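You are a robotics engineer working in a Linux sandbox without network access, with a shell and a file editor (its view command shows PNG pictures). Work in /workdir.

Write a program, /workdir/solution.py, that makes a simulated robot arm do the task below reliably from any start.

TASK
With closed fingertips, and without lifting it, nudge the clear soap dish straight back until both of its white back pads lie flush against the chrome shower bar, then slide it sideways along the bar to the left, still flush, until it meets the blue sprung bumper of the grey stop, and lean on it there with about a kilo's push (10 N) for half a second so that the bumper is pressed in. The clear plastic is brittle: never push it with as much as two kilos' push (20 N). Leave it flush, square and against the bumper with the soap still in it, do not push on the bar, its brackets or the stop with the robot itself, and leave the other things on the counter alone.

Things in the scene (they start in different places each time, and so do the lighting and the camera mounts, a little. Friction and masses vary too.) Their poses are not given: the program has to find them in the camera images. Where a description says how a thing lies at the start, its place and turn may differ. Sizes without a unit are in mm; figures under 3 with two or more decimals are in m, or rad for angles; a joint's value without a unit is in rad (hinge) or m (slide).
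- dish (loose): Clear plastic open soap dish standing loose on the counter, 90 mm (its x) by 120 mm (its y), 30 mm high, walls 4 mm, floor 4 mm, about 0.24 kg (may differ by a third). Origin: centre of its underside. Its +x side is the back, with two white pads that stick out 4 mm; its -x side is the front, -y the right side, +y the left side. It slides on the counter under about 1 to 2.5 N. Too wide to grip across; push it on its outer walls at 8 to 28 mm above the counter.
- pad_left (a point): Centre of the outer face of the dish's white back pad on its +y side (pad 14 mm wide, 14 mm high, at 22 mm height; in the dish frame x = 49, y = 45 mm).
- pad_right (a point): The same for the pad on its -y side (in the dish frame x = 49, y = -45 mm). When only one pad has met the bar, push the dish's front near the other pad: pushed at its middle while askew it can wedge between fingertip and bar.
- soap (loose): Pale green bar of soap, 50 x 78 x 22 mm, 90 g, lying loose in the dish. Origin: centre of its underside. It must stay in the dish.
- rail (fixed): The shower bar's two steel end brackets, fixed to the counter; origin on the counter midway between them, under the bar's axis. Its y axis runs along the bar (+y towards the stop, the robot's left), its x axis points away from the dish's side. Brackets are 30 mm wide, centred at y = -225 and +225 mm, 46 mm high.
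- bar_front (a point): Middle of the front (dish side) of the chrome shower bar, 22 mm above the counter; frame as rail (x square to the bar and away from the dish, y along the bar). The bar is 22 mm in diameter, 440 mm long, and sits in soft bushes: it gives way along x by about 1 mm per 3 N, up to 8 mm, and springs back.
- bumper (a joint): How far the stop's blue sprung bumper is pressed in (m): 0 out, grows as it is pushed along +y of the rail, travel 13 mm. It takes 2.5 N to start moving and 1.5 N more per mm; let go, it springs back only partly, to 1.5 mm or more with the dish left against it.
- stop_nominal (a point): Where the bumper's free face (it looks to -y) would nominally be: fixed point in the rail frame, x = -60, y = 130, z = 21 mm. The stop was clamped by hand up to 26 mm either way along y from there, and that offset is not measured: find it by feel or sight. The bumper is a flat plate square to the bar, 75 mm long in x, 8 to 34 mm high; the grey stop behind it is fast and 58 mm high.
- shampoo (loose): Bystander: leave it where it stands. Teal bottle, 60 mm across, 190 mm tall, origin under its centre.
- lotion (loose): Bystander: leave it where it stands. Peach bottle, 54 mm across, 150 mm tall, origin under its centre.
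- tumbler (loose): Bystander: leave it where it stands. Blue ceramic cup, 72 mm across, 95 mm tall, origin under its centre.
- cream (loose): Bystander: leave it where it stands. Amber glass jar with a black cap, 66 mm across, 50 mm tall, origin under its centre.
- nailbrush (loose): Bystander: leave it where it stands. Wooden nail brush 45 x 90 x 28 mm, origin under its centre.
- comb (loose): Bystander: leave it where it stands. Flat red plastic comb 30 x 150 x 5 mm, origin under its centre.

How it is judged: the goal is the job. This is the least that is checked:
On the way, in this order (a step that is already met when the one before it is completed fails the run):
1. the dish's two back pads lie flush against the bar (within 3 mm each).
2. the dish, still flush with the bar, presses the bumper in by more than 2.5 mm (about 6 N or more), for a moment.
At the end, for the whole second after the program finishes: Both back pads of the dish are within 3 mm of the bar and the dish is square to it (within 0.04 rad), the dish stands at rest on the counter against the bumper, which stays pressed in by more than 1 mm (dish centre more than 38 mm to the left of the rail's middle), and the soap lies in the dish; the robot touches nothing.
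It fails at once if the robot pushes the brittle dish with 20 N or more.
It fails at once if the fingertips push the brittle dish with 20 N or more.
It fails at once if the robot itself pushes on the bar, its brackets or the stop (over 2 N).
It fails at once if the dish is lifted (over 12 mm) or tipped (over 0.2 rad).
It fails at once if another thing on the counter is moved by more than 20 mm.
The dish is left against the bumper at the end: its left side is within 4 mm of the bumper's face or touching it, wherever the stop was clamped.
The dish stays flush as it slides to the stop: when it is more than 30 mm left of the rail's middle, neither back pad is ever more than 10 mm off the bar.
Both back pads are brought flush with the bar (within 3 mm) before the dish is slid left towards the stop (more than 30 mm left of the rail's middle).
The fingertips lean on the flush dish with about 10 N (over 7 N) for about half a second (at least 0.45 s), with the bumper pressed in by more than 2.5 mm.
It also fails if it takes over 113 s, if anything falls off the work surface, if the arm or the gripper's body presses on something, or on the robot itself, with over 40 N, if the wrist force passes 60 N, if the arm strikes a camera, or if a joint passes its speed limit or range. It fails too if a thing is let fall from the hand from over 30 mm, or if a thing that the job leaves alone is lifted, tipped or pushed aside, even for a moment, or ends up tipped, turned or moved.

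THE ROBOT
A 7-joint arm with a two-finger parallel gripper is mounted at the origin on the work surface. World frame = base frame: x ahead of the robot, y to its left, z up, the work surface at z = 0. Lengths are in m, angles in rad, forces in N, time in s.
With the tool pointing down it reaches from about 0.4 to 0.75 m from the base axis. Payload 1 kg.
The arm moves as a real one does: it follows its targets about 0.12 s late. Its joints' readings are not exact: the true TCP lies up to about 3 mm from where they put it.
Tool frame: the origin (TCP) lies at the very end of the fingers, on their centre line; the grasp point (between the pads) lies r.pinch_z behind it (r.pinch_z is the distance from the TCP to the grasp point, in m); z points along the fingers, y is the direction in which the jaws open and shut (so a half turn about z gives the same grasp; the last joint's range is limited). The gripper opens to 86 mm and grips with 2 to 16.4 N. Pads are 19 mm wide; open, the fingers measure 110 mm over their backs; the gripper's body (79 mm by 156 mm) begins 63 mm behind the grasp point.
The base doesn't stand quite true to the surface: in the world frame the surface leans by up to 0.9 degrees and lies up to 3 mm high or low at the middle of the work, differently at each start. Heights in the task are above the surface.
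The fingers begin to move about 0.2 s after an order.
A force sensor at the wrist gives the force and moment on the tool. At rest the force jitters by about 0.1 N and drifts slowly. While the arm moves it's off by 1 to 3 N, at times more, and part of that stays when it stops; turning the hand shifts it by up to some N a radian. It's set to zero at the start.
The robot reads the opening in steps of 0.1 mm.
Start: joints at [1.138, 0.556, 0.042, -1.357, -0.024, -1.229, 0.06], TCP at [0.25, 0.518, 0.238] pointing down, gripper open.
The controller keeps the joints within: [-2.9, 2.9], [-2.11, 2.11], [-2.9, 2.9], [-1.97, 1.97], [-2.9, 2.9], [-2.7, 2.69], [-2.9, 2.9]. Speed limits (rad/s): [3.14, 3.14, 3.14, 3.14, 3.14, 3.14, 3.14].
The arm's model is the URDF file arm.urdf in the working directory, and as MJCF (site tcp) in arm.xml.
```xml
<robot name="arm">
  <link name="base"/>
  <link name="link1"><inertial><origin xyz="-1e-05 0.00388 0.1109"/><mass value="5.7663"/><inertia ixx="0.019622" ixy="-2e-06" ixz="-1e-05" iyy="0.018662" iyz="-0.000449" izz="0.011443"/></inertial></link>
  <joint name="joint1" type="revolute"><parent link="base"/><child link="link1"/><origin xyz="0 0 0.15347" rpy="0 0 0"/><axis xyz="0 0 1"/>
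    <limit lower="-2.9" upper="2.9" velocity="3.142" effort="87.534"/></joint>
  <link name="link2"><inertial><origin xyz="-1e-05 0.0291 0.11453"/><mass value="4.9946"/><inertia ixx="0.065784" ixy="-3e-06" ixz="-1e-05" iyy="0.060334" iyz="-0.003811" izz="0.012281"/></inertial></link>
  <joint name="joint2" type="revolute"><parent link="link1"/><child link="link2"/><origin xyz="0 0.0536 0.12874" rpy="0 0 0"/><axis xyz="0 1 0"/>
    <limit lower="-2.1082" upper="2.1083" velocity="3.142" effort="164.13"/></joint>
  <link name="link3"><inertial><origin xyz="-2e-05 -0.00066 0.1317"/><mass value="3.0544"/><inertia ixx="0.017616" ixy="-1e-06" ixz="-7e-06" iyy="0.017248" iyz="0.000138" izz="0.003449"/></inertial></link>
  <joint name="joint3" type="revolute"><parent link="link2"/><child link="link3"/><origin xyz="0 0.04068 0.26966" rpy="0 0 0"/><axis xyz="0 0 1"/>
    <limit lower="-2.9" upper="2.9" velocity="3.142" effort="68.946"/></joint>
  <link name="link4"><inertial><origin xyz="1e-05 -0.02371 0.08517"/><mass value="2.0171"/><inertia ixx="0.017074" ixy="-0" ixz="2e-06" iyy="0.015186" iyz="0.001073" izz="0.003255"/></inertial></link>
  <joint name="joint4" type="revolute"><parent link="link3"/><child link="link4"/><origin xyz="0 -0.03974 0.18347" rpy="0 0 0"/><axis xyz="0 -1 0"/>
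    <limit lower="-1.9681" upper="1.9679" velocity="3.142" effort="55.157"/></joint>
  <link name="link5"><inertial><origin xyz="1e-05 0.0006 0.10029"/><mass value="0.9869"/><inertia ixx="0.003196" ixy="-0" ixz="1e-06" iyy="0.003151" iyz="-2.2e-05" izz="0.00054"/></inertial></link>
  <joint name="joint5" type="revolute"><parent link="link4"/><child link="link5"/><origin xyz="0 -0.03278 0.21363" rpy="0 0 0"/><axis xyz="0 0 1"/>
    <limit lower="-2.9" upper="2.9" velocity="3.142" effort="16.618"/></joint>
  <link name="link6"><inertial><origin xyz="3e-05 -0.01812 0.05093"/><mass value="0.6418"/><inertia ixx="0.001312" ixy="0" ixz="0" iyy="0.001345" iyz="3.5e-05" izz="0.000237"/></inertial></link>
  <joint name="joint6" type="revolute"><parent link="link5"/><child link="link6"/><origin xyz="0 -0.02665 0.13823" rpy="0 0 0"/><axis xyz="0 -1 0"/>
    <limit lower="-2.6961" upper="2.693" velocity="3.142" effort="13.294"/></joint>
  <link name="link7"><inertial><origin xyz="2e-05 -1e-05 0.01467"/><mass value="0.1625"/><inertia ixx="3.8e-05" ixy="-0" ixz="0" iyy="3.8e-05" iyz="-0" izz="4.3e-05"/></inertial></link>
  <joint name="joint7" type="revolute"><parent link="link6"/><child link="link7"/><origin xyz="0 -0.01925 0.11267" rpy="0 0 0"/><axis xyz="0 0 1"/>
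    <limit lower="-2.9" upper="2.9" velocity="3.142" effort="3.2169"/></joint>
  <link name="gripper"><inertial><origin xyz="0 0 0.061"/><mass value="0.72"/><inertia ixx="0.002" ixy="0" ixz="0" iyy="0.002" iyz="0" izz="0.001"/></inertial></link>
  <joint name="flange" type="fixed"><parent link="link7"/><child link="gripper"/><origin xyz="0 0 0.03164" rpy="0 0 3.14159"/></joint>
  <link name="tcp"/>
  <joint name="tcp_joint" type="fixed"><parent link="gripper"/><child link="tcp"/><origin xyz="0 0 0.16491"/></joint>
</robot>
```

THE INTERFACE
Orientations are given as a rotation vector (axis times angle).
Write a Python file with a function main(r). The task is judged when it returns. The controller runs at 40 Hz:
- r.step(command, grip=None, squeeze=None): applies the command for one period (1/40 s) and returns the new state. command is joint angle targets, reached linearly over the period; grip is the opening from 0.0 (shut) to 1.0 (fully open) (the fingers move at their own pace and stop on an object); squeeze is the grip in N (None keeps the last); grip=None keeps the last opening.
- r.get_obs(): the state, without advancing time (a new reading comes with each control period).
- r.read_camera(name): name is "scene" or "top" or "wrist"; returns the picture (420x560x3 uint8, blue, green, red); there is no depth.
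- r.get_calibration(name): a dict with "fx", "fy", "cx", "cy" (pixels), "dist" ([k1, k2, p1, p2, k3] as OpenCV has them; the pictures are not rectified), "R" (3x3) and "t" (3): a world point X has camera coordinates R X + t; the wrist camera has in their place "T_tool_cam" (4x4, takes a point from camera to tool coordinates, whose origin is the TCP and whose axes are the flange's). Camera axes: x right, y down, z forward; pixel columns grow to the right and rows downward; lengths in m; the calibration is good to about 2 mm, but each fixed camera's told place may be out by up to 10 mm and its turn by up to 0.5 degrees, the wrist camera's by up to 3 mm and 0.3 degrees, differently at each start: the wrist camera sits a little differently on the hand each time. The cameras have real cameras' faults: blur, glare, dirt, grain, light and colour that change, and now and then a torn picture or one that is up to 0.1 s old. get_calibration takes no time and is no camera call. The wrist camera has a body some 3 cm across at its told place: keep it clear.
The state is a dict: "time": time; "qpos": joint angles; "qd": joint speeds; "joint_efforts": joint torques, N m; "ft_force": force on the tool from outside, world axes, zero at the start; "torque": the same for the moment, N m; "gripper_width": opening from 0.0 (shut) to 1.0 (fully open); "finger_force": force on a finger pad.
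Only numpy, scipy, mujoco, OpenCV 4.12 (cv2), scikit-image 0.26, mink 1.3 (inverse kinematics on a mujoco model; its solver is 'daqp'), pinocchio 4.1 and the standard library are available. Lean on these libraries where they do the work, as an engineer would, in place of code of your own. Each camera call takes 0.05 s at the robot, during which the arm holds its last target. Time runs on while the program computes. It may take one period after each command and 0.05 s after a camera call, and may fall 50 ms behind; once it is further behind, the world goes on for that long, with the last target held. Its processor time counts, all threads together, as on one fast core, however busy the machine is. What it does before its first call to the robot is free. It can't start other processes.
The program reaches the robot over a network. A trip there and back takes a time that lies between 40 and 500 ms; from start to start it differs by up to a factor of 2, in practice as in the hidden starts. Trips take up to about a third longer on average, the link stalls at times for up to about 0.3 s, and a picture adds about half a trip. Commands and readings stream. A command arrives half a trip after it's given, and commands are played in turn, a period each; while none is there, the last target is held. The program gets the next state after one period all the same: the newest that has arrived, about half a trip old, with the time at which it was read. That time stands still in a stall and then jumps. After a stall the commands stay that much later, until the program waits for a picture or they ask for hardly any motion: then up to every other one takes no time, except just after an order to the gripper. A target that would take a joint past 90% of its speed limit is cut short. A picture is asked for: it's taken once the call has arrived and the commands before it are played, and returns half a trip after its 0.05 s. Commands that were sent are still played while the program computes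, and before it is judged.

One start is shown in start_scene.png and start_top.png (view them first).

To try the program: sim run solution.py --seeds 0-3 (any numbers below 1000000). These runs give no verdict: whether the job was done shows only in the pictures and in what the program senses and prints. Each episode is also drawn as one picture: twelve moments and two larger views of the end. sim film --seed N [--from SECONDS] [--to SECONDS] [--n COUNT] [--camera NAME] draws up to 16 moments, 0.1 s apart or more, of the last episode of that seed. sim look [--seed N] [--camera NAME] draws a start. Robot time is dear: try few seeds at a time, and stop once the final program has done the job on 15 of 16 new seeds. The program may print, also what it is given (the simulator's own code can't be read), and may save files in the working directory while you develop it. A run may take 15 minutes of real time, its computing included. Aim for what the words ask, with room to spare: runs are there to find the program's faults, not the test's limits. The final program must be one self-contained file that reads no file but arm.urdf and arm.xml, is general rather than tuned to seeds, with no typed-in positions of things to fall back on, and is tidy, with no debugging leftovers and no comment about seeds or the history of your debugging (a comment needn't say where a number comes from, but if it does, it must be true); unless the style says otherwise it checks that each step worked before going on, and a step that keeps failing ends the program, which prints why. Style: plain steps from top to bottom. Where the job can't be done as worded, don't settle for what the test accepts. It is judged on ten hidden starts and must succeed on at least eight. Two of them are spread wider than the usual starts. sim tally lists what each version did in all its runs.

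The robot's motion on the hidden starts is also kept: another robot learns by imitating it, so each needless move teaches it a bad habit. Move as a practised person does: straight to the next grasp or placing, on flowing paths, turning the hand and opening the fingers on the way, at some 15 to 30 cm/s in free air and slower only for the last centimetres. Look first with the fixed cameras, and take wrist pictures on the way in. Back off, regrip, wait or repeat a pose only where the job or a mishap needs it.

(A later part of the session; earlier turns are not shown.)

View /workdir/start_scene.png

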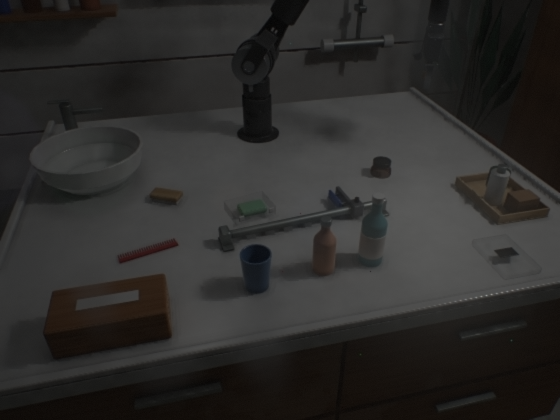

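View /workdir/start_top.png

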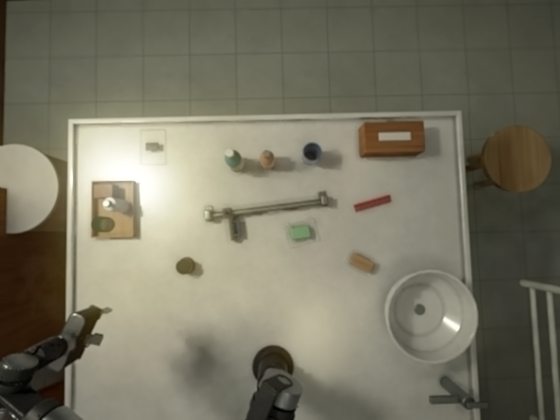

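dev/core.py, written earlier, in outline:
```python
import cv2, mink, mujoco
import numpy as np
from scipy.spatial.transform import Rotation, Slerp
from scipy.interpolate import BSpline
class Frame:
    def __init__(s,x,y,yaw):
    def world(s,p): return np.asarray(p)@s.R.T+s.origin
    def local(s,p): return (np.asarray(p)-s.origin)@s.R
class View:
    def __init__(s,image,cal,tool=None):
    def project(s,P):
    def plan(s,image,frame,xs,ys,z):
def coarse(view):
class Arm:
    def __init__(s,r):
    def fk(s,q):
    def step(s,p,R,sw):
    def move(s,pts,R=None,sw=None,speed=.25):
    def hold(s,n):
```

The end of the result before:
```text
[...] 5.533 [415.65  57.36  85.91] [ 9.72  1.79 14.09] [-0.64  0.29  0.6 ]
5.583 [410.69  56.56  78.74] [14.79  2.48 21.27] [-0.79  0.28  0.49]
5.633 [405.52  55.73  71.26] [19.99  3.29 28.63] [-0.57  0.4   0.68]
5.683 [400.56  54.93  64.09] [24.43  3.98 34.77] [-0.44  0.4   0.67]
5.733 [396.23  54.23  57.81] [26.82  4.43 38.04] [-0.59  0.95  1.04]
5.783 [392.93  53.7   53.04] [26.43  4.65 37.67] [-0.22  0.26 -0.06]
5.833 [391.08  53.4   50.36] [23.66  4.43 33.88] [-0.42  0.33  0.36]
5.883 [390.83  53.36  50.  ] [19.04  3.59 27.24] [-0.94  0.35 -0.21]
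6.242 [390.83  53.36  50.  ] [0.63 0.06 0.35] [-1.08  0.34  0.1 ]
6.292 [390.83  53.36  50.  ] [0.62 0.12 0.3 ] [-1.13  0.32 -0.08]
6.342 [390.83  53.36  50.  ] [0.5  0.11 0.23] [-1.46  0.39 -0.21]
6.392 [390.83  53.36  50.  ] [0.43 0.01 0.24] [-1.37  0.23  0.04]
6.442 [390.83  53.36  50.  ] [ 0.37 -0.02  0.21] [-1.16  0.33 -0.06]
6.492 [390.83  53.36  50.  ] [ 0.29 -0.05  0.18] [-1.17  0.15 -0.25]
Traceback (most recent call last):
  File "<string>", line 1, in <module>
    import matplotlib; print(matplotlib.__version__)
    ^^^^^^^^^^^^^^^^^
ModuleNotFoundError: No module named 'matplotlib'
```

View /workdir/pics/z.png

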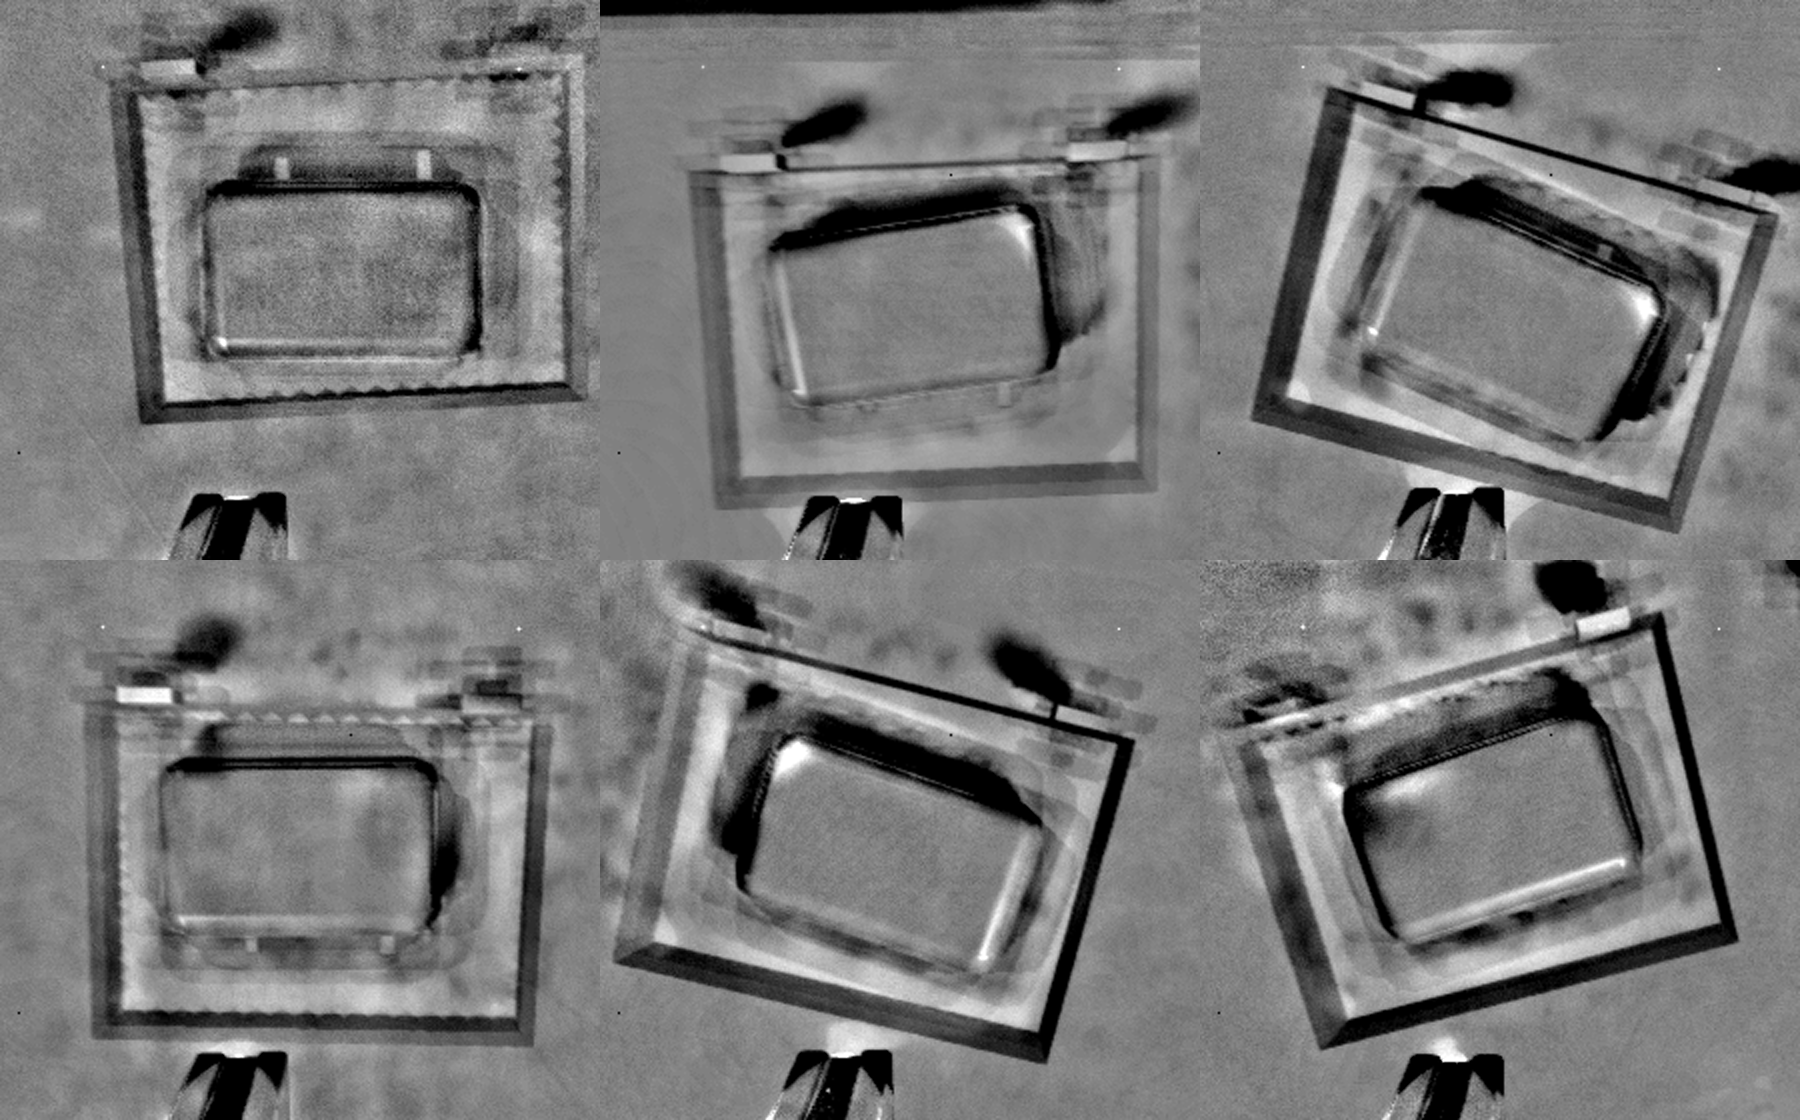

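```bash
cd /workdir; cat > dev/vis.py <<'E'
from core import *
def logg(img):
    return np.log(cv2.GaussianBlur(cv2.medianBlur(img,3).astype('f4').mean(2),(0,0),.7)+4)
def plan0(view,image,frame,xs,ys,z):
    X,Y=np.meshgrid(xs,ys,indexing='ij')
    uv=view.project(frame.world(np.dstack([X,Y,np.full_like(X,z)]))).astype('f4')
    return cv2.remap(image,uv,None,cv2.INTER_LINEAR,borderMode=cv2.BORDER_REPLICATE)
def colour(view):
    img=cv2.GaussianBlur(view.image,(0,0),1).astype('f4')+4
    rel=np.log(img/np.median(img[::4,::4],axis=(0,1)))
    return rel[...,1]-np.maximum(rel[...,0],rel[...,2]), rel[...,0]-np.maximum(rel[...,1],rel[...,2])
def fit_dish(view,rail,guess):
    green,_=colour(view)
    g=.001
    xs=np.arange(-.06,.06,g);ys=np.arange(-.075,.075,g)
    f=Frame(*guess[:2],rail.yaw)
    G=plan0(view,green,f,xs,ys,.022)
    thr=.5*np.percentile(G,90)
    n,lab,st,_=cv2.connectedComponentsWithStats((G>thr).astype('u1'))
    k=1+st[1:,4].argmax()
    ij=np.argwhere(lab==k)
    (ci,cj),(a,b),ang=cv2.minAreaRect(ij.astype('f4'))
    ang=(np.radians(ang)+np.pi/4)%(np.pi/2)-np.pi/4
    c=f.world([xs[0]+ci*g,ys[0]+cj*g,0])
    soap=cv2.dilate((green>thr).astype('u1'),np.ones((9,9)))
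    L=logg(view.image)
    gu,gv=cv2.Sobel(L,-1,1,0)/8,cv2.Sobel(L,-1,0,1)/8
    g=.0005
    dz=np.arange(-.012,.0121,.001)[:,None]; off=np.arange(-.018,.0181,.0005)[None,:]
    def score(yaw):
        f=Frame(*c[:2],yaw); e=f.local(view.eye); out=[]
        for ax,half,run in ((0,.045,.042),(1,.06,.028)):
            s=np.arange(-half-.04,half+.04,g); t=np.arange(-run,run+1e-6,.002)
            grid=(s,t) if ax==0 else (t,s)
            I=plan0(view,L,f,*grid,.03); M=plan0(view,soap,f,*grid,.03)
            d=np.tanh(np.gradient(I,axis=ax)/.006)*(M==0)
            prof=d.mean(1-ax)
            tot=0
            for side in (-1,1):
                inner,outer=off+side*(half-.004),off+side*half
                seen=lambda x,z: e[ax]+(x-e[ax])*(e[2]-.03)/(e[2]-z-dz)
                for x,zlow,vis in ((inner,.004,side*(inner-e[ax])>0),(outer,0.,side*(outer-e[ax])<0)):
                    top,low=seen(x,.03),seen(x,zlow)
                    tot=tot+vis*np.sign(top-low)*(np.interp(top,s,prof)-.6*np.interp(low,s,prof))
            out.append(tot)
        tot=out[0].max(1)+out[1].max(1)
        k=tot.argmax()
        return tot[k],yaw,off[0,out[0][k].argmax()],off[0,out[1][k].argmax()],dz[k,0],out[0][k].max(),out[1][k].max()
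    y0=rail.yaw+ang
    best=max(score(y) for y in y0+np.arange(-.24,.241,.02))
    best=max(score(y) for y in best[1]+np.arange(-.015,.016,.005))
    p=Frame(*c[:2],best[1]).world([best[2],best[3],best[4]])
    return p,best[1],best,(a,b,ang)
E
cat > dev/t3.py <<'E'
import sys;sys.path.insert(0,'dev')
from vis import *
import pickle,glob,time
np.set_printoptions(precision=1,suppress=True,linewidth=170)
m=mujoco.MjModel.from_xml_path('arm.xml');dd=mujoco.MjData(m)
def fk(q):
    dd.qpos[:]=q;mujoco.mj_kinematics(m,dd);T=np.eye(4);T[:3,:3]=dd.site_xmat[0].reshape(3,3);T[:3,3]=dd.site_xpos[0];return T
D=[pickle.load(open(f,'rb')) for f in sorted(glob.glob('data/w_*.pkl'))]
ims=[]
for d in D:
    print('--');rail=Frame(*d['rail'])
    for k,p in enumerate(d['pics']):
      for im,o in (('im','o1'),('im2','o3')):
        v=View(p[im],d['wc'],fk(p[o]['qpos']));t=time.time()
        P,yaw,b,s=fit_dish(v,rail,rail.world(d['soap']))
        print(k,rail.local(P)*1000,'%.3f'%(yaw-rail.yaw),'sc %.2f %.2f'%b[5:],'soap off %.1f %.1f %.2f'%(b[2]*1e3,b[3]*1e3,yaw-rail.yaw-s[2]),np.array(s[:2]),'%.2f'%(time.time()-t))
      if k<2:
        f=Frame(*P[:2],yaw);I=cv2.resize(v.image,None,fx=2,fy=2);I=np.clip((I-np.median(I))*2.5+150,0,255).astype('u1')
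        for h,w,z,c in((.041,.056,.03,(0,0,255)),(.041,.056,.004,(255,0,0)),(.045,.06,.03,(0,255,255))):
            for u in v.project(f.world([[h,w,z+P[2]],[h,-w,z+P[2]],[-h,w,z+P[2]],[-h,-w,z+P[2]]])): cv2.circle(I,tuple((u*2+.5).round().astype(int).tolist()),2,c,-1)
        ims.append(I[:600,440:940] if k==0 else I[:600,180:780])
cv2.imwrite('pics/z.png',np.vstack([np.hstack(ims[i:i+4]) for i in (0,4,8)]))
E
python3 dev/t3.py
```

View /workdir/pics/z.png

```text
--
0 [-115.2  -63.4    0. ] 0.050 sc 1.65 1.39 soap off 2.5 -5.5 0.05 [76. 48.] 0.18
0 [-116.1  -62.4    0. ] 0.060 sc 1.61 1.22 soap off 2.0 -6.0 0.06 [77. 49.] 0.17
1 [-114.4  -61.7    9. ] 0.050 sc 2.56 2.67 soap off 6.5 -2.5 0.05 [75. 48.] 0.17
1 [-112.4  -59.1   11. ] 0.055 sc 2.74 2.71 soap off 6.5 -2.5 0.05 [76. 48.] 0.17
2 [-115.9  -59.     5. ] 0.040 sc 1.08 2.42 soap off -12.5 -1.5 0.04 [74. 81.] 0.17
2 [-113.9  -58.7    8. ] 0.060 sc 1.07 1.89 soap off -11.0 -1.0 0.06 [76. 80.] 0.17
--
0 [-107.7  -86.    11. ] 0.017 sc 1.75 0.88 soap off -8.5 -5.5 -0.13 [49.6 76.9] 0.17
0 [-108.6  -86.7   10. ] 0.037 sc 1.58 1.00 soap off -9.0 -6.0 -0.10 [49.8 77.2] 0.17
1 [-104.4  -89.8   12. ] 0.032 sc 1.84 2.38 soap off -4.0 -5.5 -0.11 [48.5 75.7] 0.17
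1 [-103.7  -84.4   12. ] 0.040 sc 2.03 2.32 soap off -4.0 -3.5 -0.11 [49.3 76.9] 0.18
2 [-109.7  -84.4    7. ] 0.032 sc 1.33 2.54 soap off -8.5 -3.5 -0.11 [47.8 75.8] 0.17
2 [-108.5  -84.3   10. ] 0.037 sc 1.44 2.66 soap off -9.0 -4.0 -0.11 [49.1 76.9] 0.17
--
0 [-104.4  -53.7   12. ] -0.271 sc 1.96 1.30 soap off 3.5 0.0 0.15 [77.1 48.9] 0.17
0 [-104.6  -52.6   12. ] -0.265 sc 1.62 1.44 soap off 4.0 0.0 0.15 [77.  48.5] 0.17
1 [-106.5  -56.    11. ] -0.273 sc 1.83 3.05 soap off 3.5 -0.5 0.15 [74.8 48.1] 0.18
1 [-105.4  -55.    11. ] -0.273 sc 1.98 2.11 soap off 4.0 -2.5 0.14 [76.4 48.8] 0.17
2 [-110.2  -53.2   11. ] -0.267 sc 1.80 2.36 soap off 0.5 -1.0 0.14 [74.6 47.2] 0.17
2 [-108.8  -52.3   12. ] -0.293 sc 1.62 1.92 soap off -17.5 -4.5 0.12 [87.8 82.2] 0.17
--
0 [-124.1  -64.4   12. ] -0.015 sc 2.46 1.68 soap off -7.0 -5.5 -0.02 [76. 48.] 0.17
0 [-125.1  -64.4   12. ] -0.015 sc 2.58 1.66 soap off -7.5 -5.5 -0.02 [76. 49.] 0.17
1 [-124.1  -67.5   12. ] -0.010 sc 1.57 3.02 soap off -4.0 -5.5 -0.01 [74. 48.] 0.17
1 [-127.1  -63.3   10. ] -0.020 sc 2.25 2.29 soap off -9.0 -4.0 -0.02 [75. 48.] 0.18
2 [-129.1  -62.2    5. ] -0.030 sc 1.55 2.33 soap off -9.0 -3.5 -0.03 [74. 46.] 0.17
2 [-102.6  -63.4    6. ] -0.035 sc 0.62 1.97 soap off -3.0 -4.0 -0.04 [75. 85.] 0.17
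--
0 [-124.6 -104.1    4. ] -0.241 sc 1.56 1.84 soap off -2.5 1.0 0.09 [77.2 49.1] 0.17
0 [-124.2 -101.8    8. ] -0.245 sc 1.68 1.70 soap off -1.5 2.5 0.09 [77.  49.1] 0.17
1 [-122.6 -107.     7. ] -0.240 sc 2.03 2.43 soap off 2.5 1.5 0.09 [75.6 48.3] 0.17
1 [-120.1 -104.5   10. ] -0.243 sc 2.04 2.65 soap off 3.0 1.5 0.09 [76.5 48.9] 0.17
2 [-124.8 -103.6    5. ] -0.250 sc 1.08 2.32 soap off -18.0 -1.0 0.08 [84.6 82.5] 0.17
2 [-122.5 -103.7    9. ] -0.193 sc 0.83 2.35 soap off -17.5 -0.5 0.14 [85.4 83.9] 0.17
--
0 [-101.6 -118.4   12. ] 0.263 sc 1.60 3.09 soap off -2.0 3.5 -0.04 [49.3 75.7] 0.17
0 [-102.2 -117.4   12. ] 0.262 sc 1.60 3.11 soap off -2.0 3.5 -0.06 [49.  75.6] 0.17
1 [-103.5 -123.    10. ] 0.282 sc 2.65 3.09 soap off -1.5 1.5 -0.04 [46.8 73.7] 0.17
1 [-101.4 -121.    12. ] 0.282 sc 2.28 3.13 soap off -1.5 1.0 -0.04 [47.8 74.6] 0.17
2 [-109.9 -118.3    2. ] 0.252 sc 1.52 3.08 soap off -3.5 2.5 -0.07 [47.1 71.2] 0.18
2 [-107.3 -120.3    8. ] 0.266 sc 1.65 3.04 soap off -3.0 2.0 -0.04 [47.6 74. ] 0.17
```

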